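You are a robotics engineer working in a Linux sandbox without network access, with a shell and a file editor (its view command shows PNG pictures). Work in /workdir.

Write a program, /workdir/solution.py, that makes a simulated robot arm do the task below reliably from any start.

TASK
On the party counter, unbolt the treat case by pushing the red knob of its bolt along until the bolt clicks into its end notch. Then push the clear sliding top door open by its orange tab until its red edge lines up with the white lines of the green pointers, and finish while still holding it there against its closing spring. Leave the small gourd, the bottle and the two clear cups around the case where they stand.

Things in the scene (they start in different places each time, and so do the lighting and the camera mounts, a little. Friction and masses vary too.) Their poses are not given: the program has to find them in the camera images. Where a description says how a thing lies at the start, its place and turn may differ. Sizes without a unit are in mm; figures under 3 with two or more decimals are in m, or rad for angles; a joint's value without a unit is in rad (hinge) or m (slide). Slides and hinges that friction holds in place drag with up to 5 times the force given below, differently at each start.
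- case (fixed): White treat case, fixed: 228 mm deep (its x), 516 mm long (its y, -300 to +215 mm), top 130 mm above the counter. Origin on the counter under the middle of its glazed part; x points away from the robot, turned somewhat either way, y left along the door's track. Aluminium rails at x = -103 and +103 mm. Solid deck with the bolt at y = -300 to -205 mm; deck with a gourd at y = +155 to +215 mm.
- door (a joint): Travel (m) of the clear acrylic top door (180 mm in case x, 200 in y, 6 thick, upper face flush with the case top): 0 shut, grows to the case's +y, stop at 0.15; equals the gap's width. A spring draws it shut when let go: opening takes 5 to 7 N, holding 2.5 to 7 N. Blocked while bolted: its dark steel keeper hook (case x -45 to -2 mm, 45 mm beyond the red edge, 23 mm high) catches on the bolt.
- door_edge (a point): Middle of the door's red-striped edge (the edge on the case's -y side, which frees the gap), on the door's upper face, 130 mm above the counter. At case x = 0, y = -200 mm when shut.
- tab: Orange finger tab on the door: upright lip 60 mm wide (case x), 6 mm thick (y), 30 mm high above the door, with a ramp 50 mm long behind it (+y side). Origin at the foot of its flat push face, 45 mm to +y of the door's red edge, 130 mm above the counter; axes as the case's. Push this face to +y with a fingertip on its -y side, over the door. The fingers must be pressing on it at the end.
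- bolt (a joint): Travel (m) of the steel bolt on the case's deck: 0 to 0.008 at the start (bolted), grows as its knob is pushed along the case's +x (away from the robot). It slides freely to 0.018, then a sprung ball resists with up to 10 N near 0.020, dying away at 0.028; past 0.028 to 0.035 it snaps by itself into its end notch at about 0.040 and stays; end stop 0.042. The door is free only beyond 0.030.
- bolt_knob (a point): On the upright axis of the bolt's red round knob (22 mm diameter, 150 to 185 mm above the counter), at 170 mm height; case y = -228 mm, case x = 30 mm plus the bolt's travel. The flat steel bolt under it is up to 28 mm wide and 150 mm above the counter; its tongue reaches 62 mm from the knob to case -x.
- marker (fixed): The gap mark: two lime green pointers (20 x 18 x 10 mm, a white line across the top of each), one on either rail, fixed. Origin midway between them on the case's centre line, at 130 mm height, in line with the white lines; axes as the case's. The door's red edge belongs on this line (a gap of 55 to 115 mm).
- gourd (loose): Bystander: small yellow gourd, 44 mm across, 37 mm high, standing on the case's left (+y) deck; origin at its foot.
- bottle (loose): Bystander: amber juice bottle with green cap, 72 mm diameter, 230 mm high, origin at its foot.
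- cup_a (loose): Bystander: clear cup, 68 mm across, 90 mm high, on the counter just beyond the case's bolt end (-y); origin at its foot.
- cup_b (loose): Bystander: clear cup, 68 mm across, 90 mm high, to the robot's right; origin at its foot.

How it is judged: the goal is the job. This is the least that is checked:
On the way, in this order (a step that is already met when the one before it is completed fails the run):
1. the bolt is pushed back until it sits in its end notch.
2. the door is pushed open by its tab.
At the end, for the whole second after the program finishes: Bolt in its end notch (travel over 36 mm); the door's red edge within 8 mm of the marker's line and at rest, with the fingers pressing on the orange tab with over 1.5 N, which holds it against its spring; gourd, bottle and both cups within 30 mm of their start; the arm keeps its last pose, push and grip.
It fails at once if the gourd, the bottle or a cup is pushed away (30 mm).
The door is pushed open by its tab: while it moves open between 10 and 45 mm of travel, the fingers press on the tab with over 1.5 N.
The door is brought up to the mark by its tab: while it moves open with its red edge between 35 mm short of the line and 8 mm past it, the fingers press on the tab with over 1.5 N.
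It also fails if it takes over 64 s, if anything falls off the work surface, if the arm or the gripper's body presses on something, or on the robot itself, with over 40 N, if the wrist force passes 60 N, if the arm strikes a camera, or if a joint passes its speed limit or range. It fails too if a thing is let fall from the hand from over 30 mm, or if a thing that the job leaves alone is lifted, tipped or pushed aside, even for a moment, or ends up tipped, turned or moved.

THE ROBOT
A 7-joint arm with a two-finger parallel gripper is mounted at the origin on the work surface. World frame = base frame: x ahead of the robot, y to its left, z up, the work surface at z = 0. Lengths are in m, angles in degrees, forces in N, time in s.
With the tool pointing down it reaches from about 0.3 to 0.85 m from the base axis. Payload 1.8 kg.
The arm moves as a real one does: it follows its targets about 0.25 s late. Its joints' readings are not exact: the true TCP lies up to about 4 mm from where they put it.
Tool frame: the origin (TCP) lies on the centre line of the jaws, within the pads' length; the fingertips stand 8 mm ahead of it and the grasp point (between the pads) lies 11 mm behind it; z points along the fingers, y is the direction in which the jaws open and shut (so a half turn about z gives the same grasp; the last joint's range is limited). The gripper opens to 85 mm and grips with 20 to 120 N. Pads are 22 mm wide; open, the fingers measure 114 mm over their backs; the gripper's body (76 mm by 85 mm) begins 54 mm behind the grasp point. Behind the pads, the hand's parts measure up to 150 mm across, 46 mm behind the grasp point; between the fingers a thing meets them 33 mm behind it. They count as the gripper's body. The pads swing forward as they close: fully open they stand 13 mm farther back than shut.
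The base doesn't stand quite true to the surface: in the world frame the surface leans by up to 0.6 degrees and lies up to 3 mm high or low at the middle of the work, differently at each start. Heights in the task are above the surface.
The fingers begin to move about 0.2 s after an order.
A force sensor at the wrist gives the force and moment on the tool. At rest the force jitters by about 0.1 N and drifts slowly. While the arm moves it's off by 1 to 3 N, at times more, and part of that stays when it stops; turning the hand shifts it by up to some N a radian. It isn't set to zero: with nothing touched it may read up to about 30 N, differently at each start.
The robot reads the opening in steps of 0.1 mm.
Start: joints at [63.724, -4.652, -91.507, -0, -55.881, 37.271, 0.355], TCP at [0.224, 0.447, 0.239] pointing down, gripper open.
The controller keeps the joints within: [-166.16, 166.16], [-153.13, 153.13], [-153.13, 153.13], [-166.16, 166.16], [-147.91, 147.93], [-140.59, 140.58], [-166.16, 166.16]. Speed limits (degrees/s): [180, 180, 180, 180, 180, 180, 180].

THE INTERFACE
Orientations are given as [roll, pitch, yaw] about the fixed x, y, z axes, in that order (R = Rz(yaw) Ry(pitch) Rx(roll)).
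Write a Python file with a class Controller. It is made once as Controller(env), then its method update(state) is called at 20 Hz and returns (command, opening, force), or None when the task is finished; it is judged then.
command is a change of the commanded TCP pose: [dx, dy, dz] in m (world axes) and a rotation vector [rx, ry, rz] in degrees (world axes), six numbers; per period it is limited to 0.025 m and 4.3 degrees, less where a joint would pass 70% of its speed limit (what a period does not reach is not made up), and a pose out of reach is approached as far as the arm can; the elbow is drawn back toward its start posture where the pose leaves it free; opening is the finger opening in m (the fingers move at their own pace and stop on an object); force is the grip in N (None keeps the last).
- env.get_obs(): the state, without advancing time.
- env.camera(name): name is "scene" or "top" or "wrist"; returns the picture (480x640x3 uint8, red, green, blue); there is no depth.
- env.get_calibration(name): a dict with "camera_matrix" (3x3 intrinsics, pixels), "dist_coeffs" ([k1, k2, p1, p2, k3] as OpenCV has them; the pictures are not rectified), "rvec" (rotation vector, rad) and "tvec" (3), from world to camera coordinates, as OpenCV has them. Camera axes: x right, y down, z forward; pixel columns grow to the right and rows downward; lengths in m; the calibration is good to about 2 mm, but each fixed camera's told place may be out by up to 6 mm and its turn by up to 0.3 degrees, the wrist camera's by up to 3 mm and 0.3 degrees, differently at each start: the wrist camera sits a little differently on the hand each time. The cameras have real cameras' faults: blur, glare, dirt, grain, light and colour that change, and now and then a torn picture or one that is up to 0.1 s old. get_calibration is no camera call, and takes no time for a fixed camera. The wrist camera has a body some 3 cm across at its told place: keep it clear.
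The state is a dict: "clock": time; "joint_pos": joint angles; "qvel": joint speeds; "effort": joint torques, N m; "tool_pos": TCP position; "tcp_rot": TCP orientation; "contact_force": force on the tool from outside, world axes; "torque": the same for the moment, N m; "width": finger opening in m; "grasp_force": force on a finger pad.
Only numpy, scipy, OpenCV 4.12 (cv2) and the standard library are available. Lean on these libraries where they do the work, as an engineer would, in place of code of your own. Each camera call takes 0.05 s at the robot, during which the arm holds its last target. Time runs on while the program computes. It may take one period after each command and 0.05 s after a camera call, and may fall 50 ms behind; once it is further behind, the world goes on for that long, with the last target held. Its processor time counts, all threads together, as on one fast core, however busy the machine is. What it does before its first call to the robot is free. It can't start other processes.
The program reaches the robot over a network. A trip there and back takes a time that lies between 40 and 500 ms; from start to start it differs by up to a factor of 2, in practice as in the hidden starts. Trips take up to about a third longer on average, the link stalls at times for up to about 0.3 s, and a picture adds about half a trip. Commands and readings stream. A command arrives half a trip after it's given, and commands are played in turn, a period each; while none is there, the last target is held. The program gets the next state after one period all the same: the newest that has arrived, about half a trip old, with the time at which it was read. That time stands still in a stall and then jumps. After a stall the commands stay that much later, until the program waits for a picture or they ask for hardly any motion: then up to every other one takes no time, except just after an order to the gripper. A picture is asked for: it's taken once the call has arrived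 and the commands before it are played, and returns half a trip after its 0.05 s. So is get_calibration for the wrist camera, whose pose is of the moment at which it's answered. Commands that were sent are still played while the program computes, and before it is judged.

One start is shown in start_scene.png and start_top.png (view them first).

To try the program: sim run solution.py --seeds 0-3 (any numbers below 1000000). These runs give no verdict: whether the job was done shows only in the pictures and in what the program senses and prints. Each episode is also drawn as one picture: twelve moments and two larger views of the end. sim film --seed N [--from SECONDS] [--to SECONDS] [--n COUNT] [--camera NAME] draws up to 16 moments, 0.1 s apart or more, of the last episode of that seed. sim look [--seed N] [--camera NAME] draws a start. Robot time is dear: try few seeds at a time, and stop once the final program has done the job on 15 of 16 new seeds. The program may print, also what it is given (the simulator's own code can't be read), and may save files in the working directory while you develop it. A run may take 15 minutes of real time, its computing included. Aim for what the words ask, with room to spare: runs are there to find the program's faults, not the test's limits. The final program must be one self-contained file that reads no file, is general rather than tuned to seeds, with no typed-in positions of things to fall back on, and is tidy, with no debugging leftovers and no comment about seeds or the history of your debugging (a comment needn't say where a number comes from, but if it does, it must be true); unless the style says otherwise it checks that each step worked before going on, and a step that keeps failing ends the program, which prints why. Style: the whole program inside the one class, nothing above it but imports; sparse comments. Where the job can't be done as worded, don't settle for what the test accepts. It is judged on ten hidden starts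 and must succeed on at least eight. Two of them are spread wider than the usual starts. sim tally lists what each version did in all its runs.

View /workdir/start_scene.png

View /workdir/start_top.png

```bash
cd /workdir; ls -la; sim --help; sim run --help; sim look --help; sim film --help; nproc; python3 -c "import cv2,scipy;print(cv2.__version__,scipy.__version__)"
```

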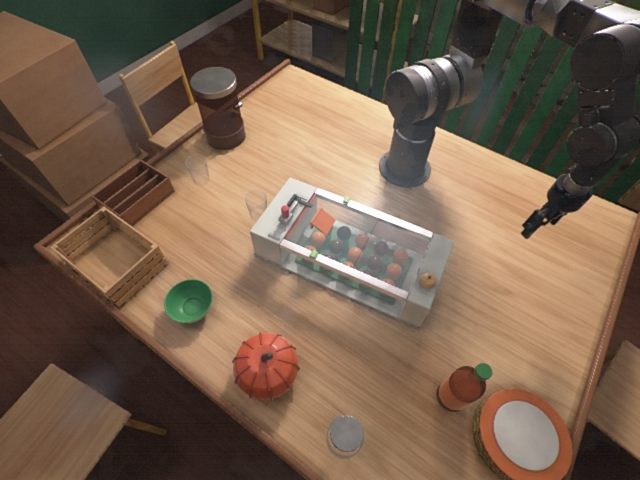

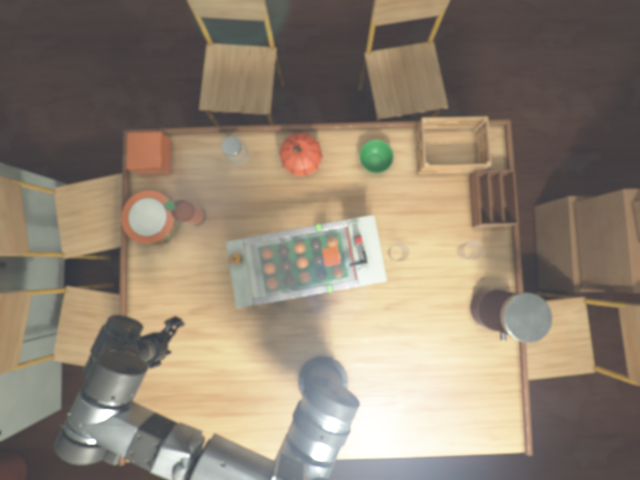

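```text
total 736
drwxr-xr-x  3 agent agent   4096 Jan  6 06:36 .
drwxr-xr-x 23 root  root    4096 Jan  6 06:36 ..
drwxr-xr-x  2 agent agent   4096 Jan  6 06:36 pics
-rw-r--r--  1 agent agent 422637 Jan  1  1970 start_scene.png
-rw-r--r--  1 agent agent 311417 Jan  1  1970 start_top.png
usage: sim [-h] {run,look,film,tally} ...

positional arguments:
  {run,look,film,tally}

options:
  -h, --help            show this help message and exit
usage: sim run [-h] [--seeds SEEDS] [--film] program

positional arguments:
  program

options:
  -h, --help     show this help message and exit
  --seeds SEEDS
  --film
usage: sim look [-h] [--seed SEED] [--camera CAMERA]

options:
  -h, --help       show this help message and exit
  --seed SEED
  --camera CAMERA
usage: sim film [-h] [--seed SEED] [--from START] [--to STOP] [--n N]
                [--camera CAMERA]

options:
  -h, --help       show this help message and exit
  --seed SEED
  --from START
  --to STOP
  --n N
  --camera CAMERA
4
4.12.0 1.16.1
```

```bash
cd /workdir; for s in 0 1 2 3 4 5; do for c in scene top wrist; do sim look --seed $s --camera $c; done; done; ls pics; sim tally
```

```text
picture: /workdir/pics/look_1.png
picture: /workdir/pics/look_2.png
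picture: /workdir/pics/look_3.png
picture: /workdir/pics/look_4.png
picture: /workdir/pics/look_5.png
picture: /workdir/pics/look_6.png
picture: /workdir/pics/look_7.png
picture: /workdir/pics/look_8.png
picture: /workdir/pics/look_9.png
picture: /workdir/pics/look_10.png
picture: /workdir/pics/look_11.png
picture: /workdir/pics/look_12.png
picture: /workdir/pics/look_13.png
picture: /workdir/pics/look_14.png
picture: /workdir/pics/look_15.png
picture: /workdir/pics/look_16.png
picture: /workdir/pics/look_17.png
picture: /workdir/pics/look_18.png
look_1.png
look_10.png
look_11.png
look_12.png
look_13.png
look_14.png
look_15.png
look_16.png
look_17.png
look_18.png
look_2.png
look_3.png
look_4.png
look_5.png
look_6.png
look_7.png
look_8.png
look_9.png
no runs yet
```

```bash
cd /workdir; python3 -c "
import cv2,numpy as np
I=[cv2.imread(f'pics/look_{i}.png') for i in range(1,19)]
print(I[0].shape)
cv2.imwrite('m1.png',np.vstack([np.hstack(I[i*3:i*3+3]) for i in range(3)]))
cv2.imwrite('m2.png',np.vstack([np.hstack(I[i*3:i*3+3]) for i in range(3,6)]))
"
```

View /workdir/m1.png

View /workdir/m2.png

```text
(480, 640, 3)
```

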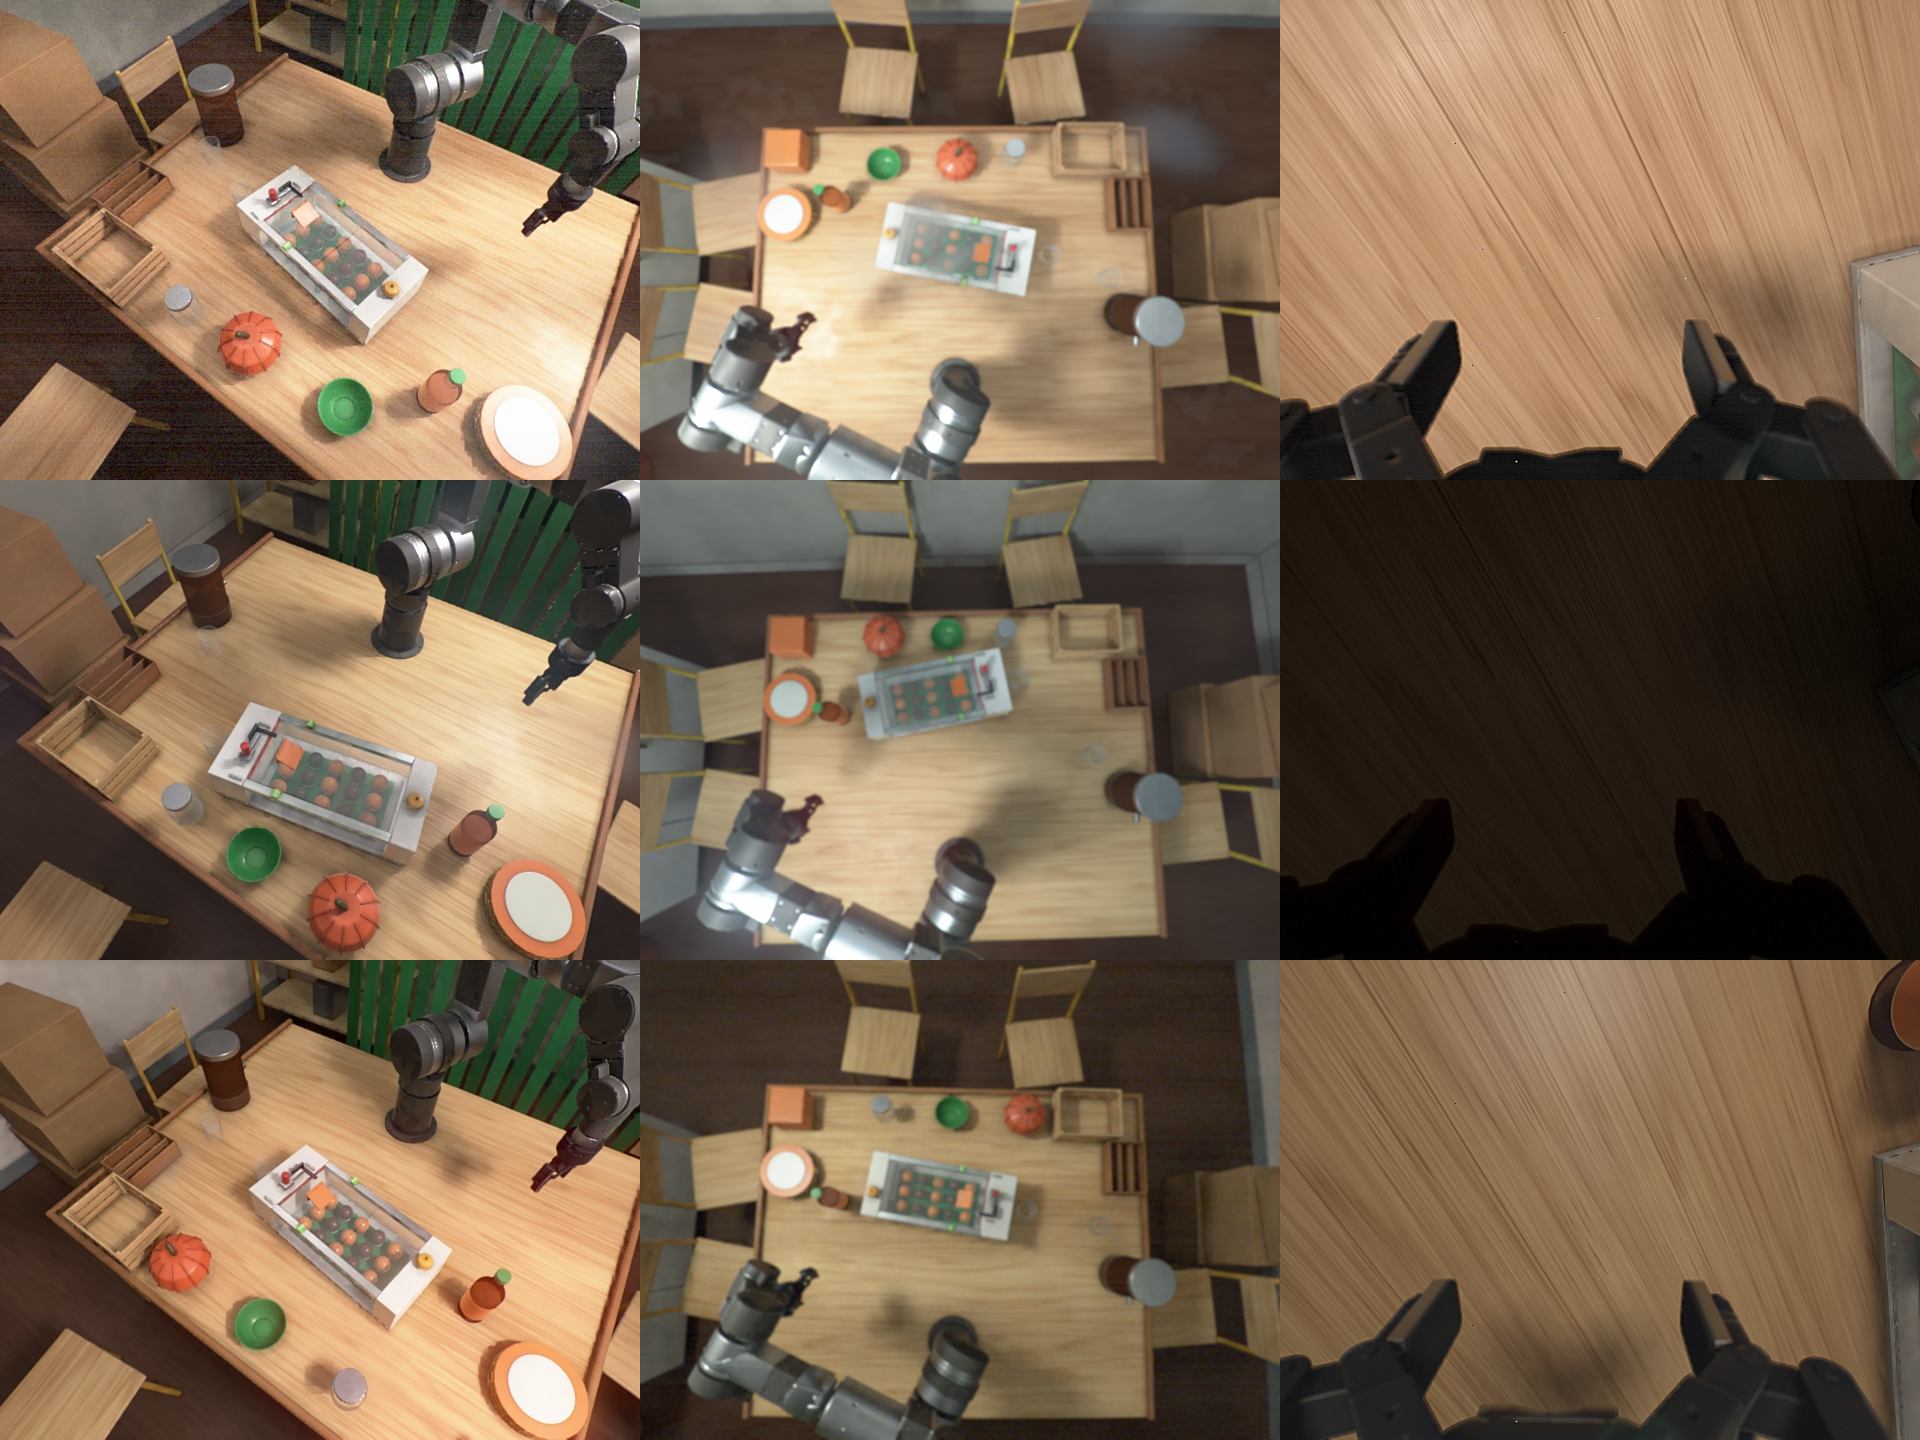

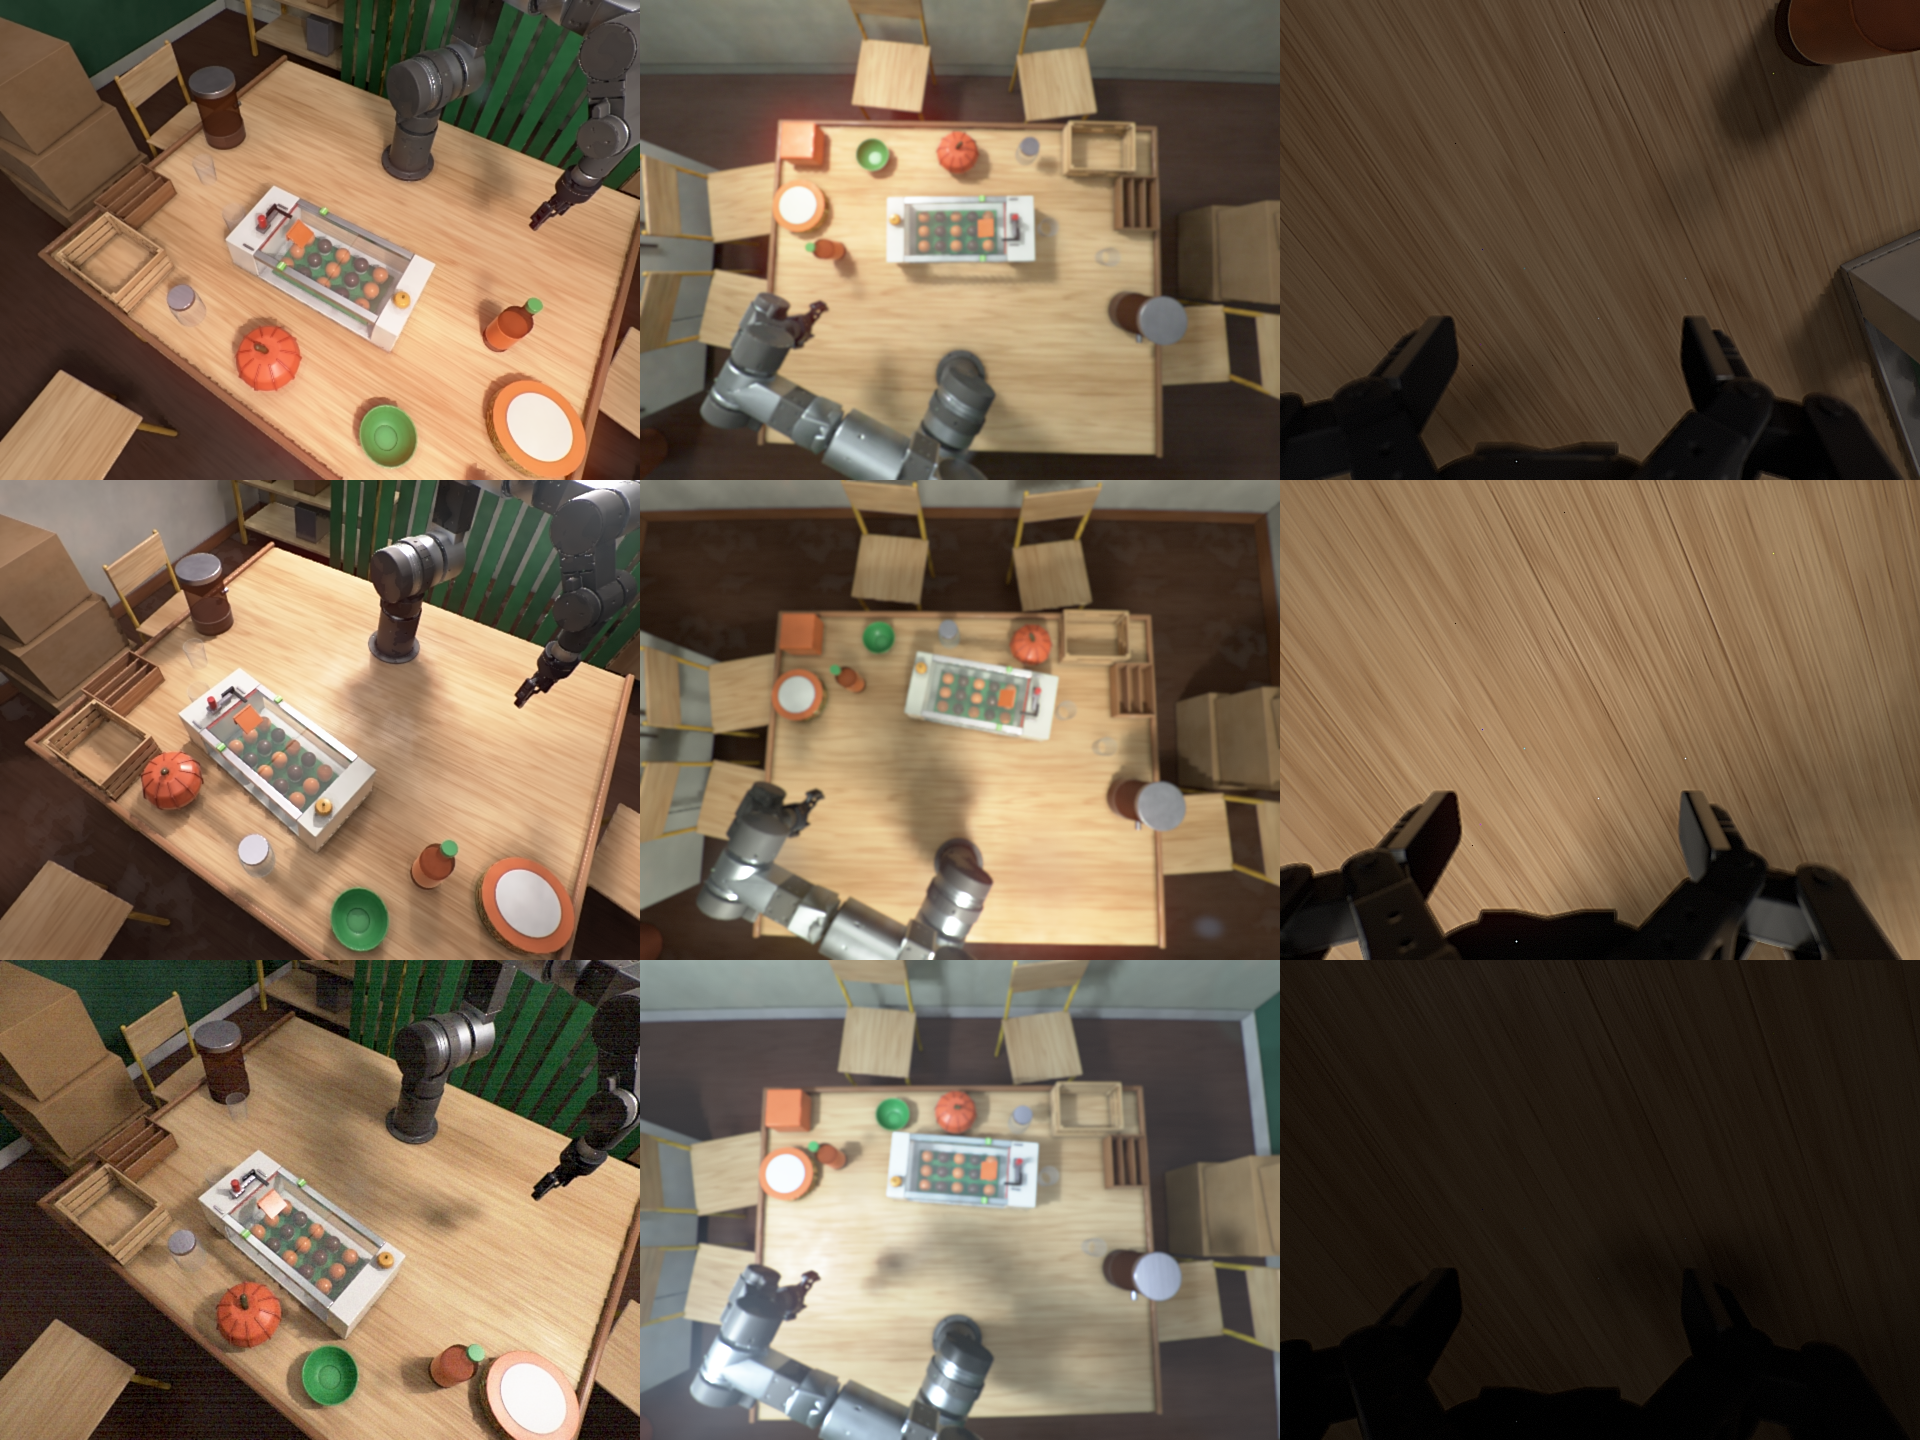

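```bash
cd /workdir; mkdir -p dev data; cat > dev/p0.py <<'E'
import numpy as np, cv2, pickle, time, os, glob
class Controller:
    def __init__(s, env):
        s.env=env
        print(env.get_obs())
        d={}
        for c in ("scene","top","wrist"):
            d[c]=(env.camera(c),env.get_calibration(c)); print(c,d[c][1], env.get_obs()['clock'])
        d['obs']=env.get_obs()
        n=len(glob.glob('/workdir/data/p0_*'))
        pickle.dump(d,open(f'/workdir/data/p0_{int(time.time()*1000)}.pkl','wb'))
    def update(s,st): return None
E
sim run dev/p0.py --seeds 0-1; ls data pics
```

```text
seed 0: ran (2.38 s)
  peaks (forces smoothed over 0.04 s; joint_speed as a share of its limit): {'wrist_N': 0.82, 'joint_speed': 0.01}
  printed:
    {'clock': 0.0, 'joint_pos': array([ 6.37228536e+01, -4.33730394e+00, -9.21911105e+01,  7.51491600e-02,
           -5.59937412e+01,  3.72610277e+01,  3.55489073e-01]), 'qvel': array([-0.16738407,  1.10019708, -1.92273443,  0.2736247 , -0.64711043,
            0.59339917, -0.00445684]), 'effort': array([-4.77085969e-02, -3.40861781e+01,  3.69162791e+01, -1.73939476e+00,
            2.10062008e+00,  6.45025105e-02,  6.87233667e-03]), 'tool_pos': array([0.22090651, 0.44169073, 0.23013941]), 'tcp_rot': array([-179.93176984,    1.10901734,   63.37156566]), 'contact_force': array([  5.07759806,   9.79026384, -16.40067658]), 'torque': array([ 0.23709061, -0.2986919 , -0.10653421]), 'grasp_force': 0.0, 'width': 0.085407}
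    scene {'camera_matrix': array([[390.11,   0.  , 318.37],
           [  0.  , 389.63, 241.48],
           [  0.  ,   0.  ,   1.  ]]), 'dist_coeffs': array([-5.351e-02,  6.217e-02,  3.000e-05,  8.800e-04, -2.040e-02]), 'rvec': array([ 1.28624067,  2.46559013, -0.71114456]), 'tvec': array([ 0.29944013, -0.27075641,  1.38679422])} 0.2083
    top {'camera_matrix': array([[332.28571429,   0.        , 324.64285714],
           [  0.        , 332.28571429, 240.92857143],
           [  0.        ,   0.        ,   1.        ]]), 'dist_coeffs': array([-0.0238,  0.    ,  0.    ,  0.    ,  0.    ]), 'rvec': array([ 2.1603054 , -2.17661316,  0.10536508]), 'tvec': array([-0.03288668,  0.52344783,  1.21234538])} 0.525
    wrist {'camera_matrix': array([[393.1 ,   0.  , 321.73],
           [  0.  , 392.61, 241.  ],
           [  0.  ,   0.  ,   1.  ]]), 'dist_coeffs': array([-5.357e-02,  5.939e-02, -7.800e-04, -1.000e-05, -2.017e-02]), 'rvec': array([-2.73206607,  0.64468583,  0.11418622]), 'tvec': array([-0.01251667,  0.42331939,  0.53513865])} 1.0083
seed 1: ran (2.28 s)
  peaks (forces smoothed over 0.04 s; joint_speed as a share of its limit): {'wrist_N': 0.83, 'joint_speed': 0.01}
  printed:
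    {'clock': 0.0, 'joint_pos': array([ 6.37266638e+01, -4.34158010e+00, -9.21920743e+01,  7.59615315e-02,
           -5.59924851e+01,  3.72655990e+01,  3.55185528e-01]), 'qvel': array([-0.13999882,  1.13961943, -1.75989949,  0.3533155 , -0.57929187,
            0.49196611,  0.06078842]), 'effort': array([-2.94115955e-01, -3.36133885e+01,  3.69651339e+01, -1.75626967e+00,
            2.18607280e+00,  3.53175107e-02,  6.74043223e-03]), 'tool_pos': array([0.22086436, 0.4416933 , 0.23016935]), 'tcp_rot': array([-179.93095221,    1.10902485,   63.37573004]), 'contact_force': array([ 1.46653018, -9.31115581, -4.22853758]), 'torque': array([-0.0993412 ,  0.03305598, -0.12137273]), 'grasp_force': 0.0, 'width': 0.085407}
    scene {'camera_matrix': array([[390.11,   0.  , 318.37],
           [  0.  , 389.63, 241.48],
           [  0.  ,   0.  ,   1.  ]]), 'dist_coeffs': array([-5.351e-02,  6.217e-02,  3.000e-05,  8.800e-04, -2.040e-02]), 'rvec': array([ 1.33750056,  2.41787667, -0.71640376]), 'tvec': array([ 0.27388562, -0.29102897,  1.35826663])} 0.1917
    top {'camera_matrix': array([[332.28571429,   0.        , 324.64285714],
           [  0.        , 332.28571429, 240.92857143],
           [  0.        ,   0.        ,   1.        ]]), 'dist_coeffs': array([-0.0238,  0.    ,  0.    ,  0.    ,  0.    ]), 'rvec': array([ 2.14663894, -2.19048104,  0.10901836]), 'tvec': array([-0.01126257,  0.5200479 ,  1.2314266 ])} 0.4583
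    wrist {'camera_matrix': array([[393.1 ,   0.  , 321.73],
           [  0.  , 392.61, 241.  ],
           [  0.  ,   0.  ,   1.  ]]), 'dist_coeffs': array([-5.357e-02,  5.939e-02, -7.800e-04, -1.000e-05, -2.017e-02]), 'rvec': array([-2.73287281,  0.64473669,  0.11390247]), 'tvec': array([-0.01252609,  0.42374003,  0.53522597])} 0.9083
2 run
data:
p0_1799217525156.pkl
p0_1799217525655.pkl

pics:
look_1.png
look_10.png
look_11.png
look_12.png
look_13.png
look_14.png
look_15.png
look_16.png
look_17.png
look_18.png
look_2.png
look_3.png
look_4.png
look_5.png
look_6.png
look_7.png
look_8.png
look_9.png
```

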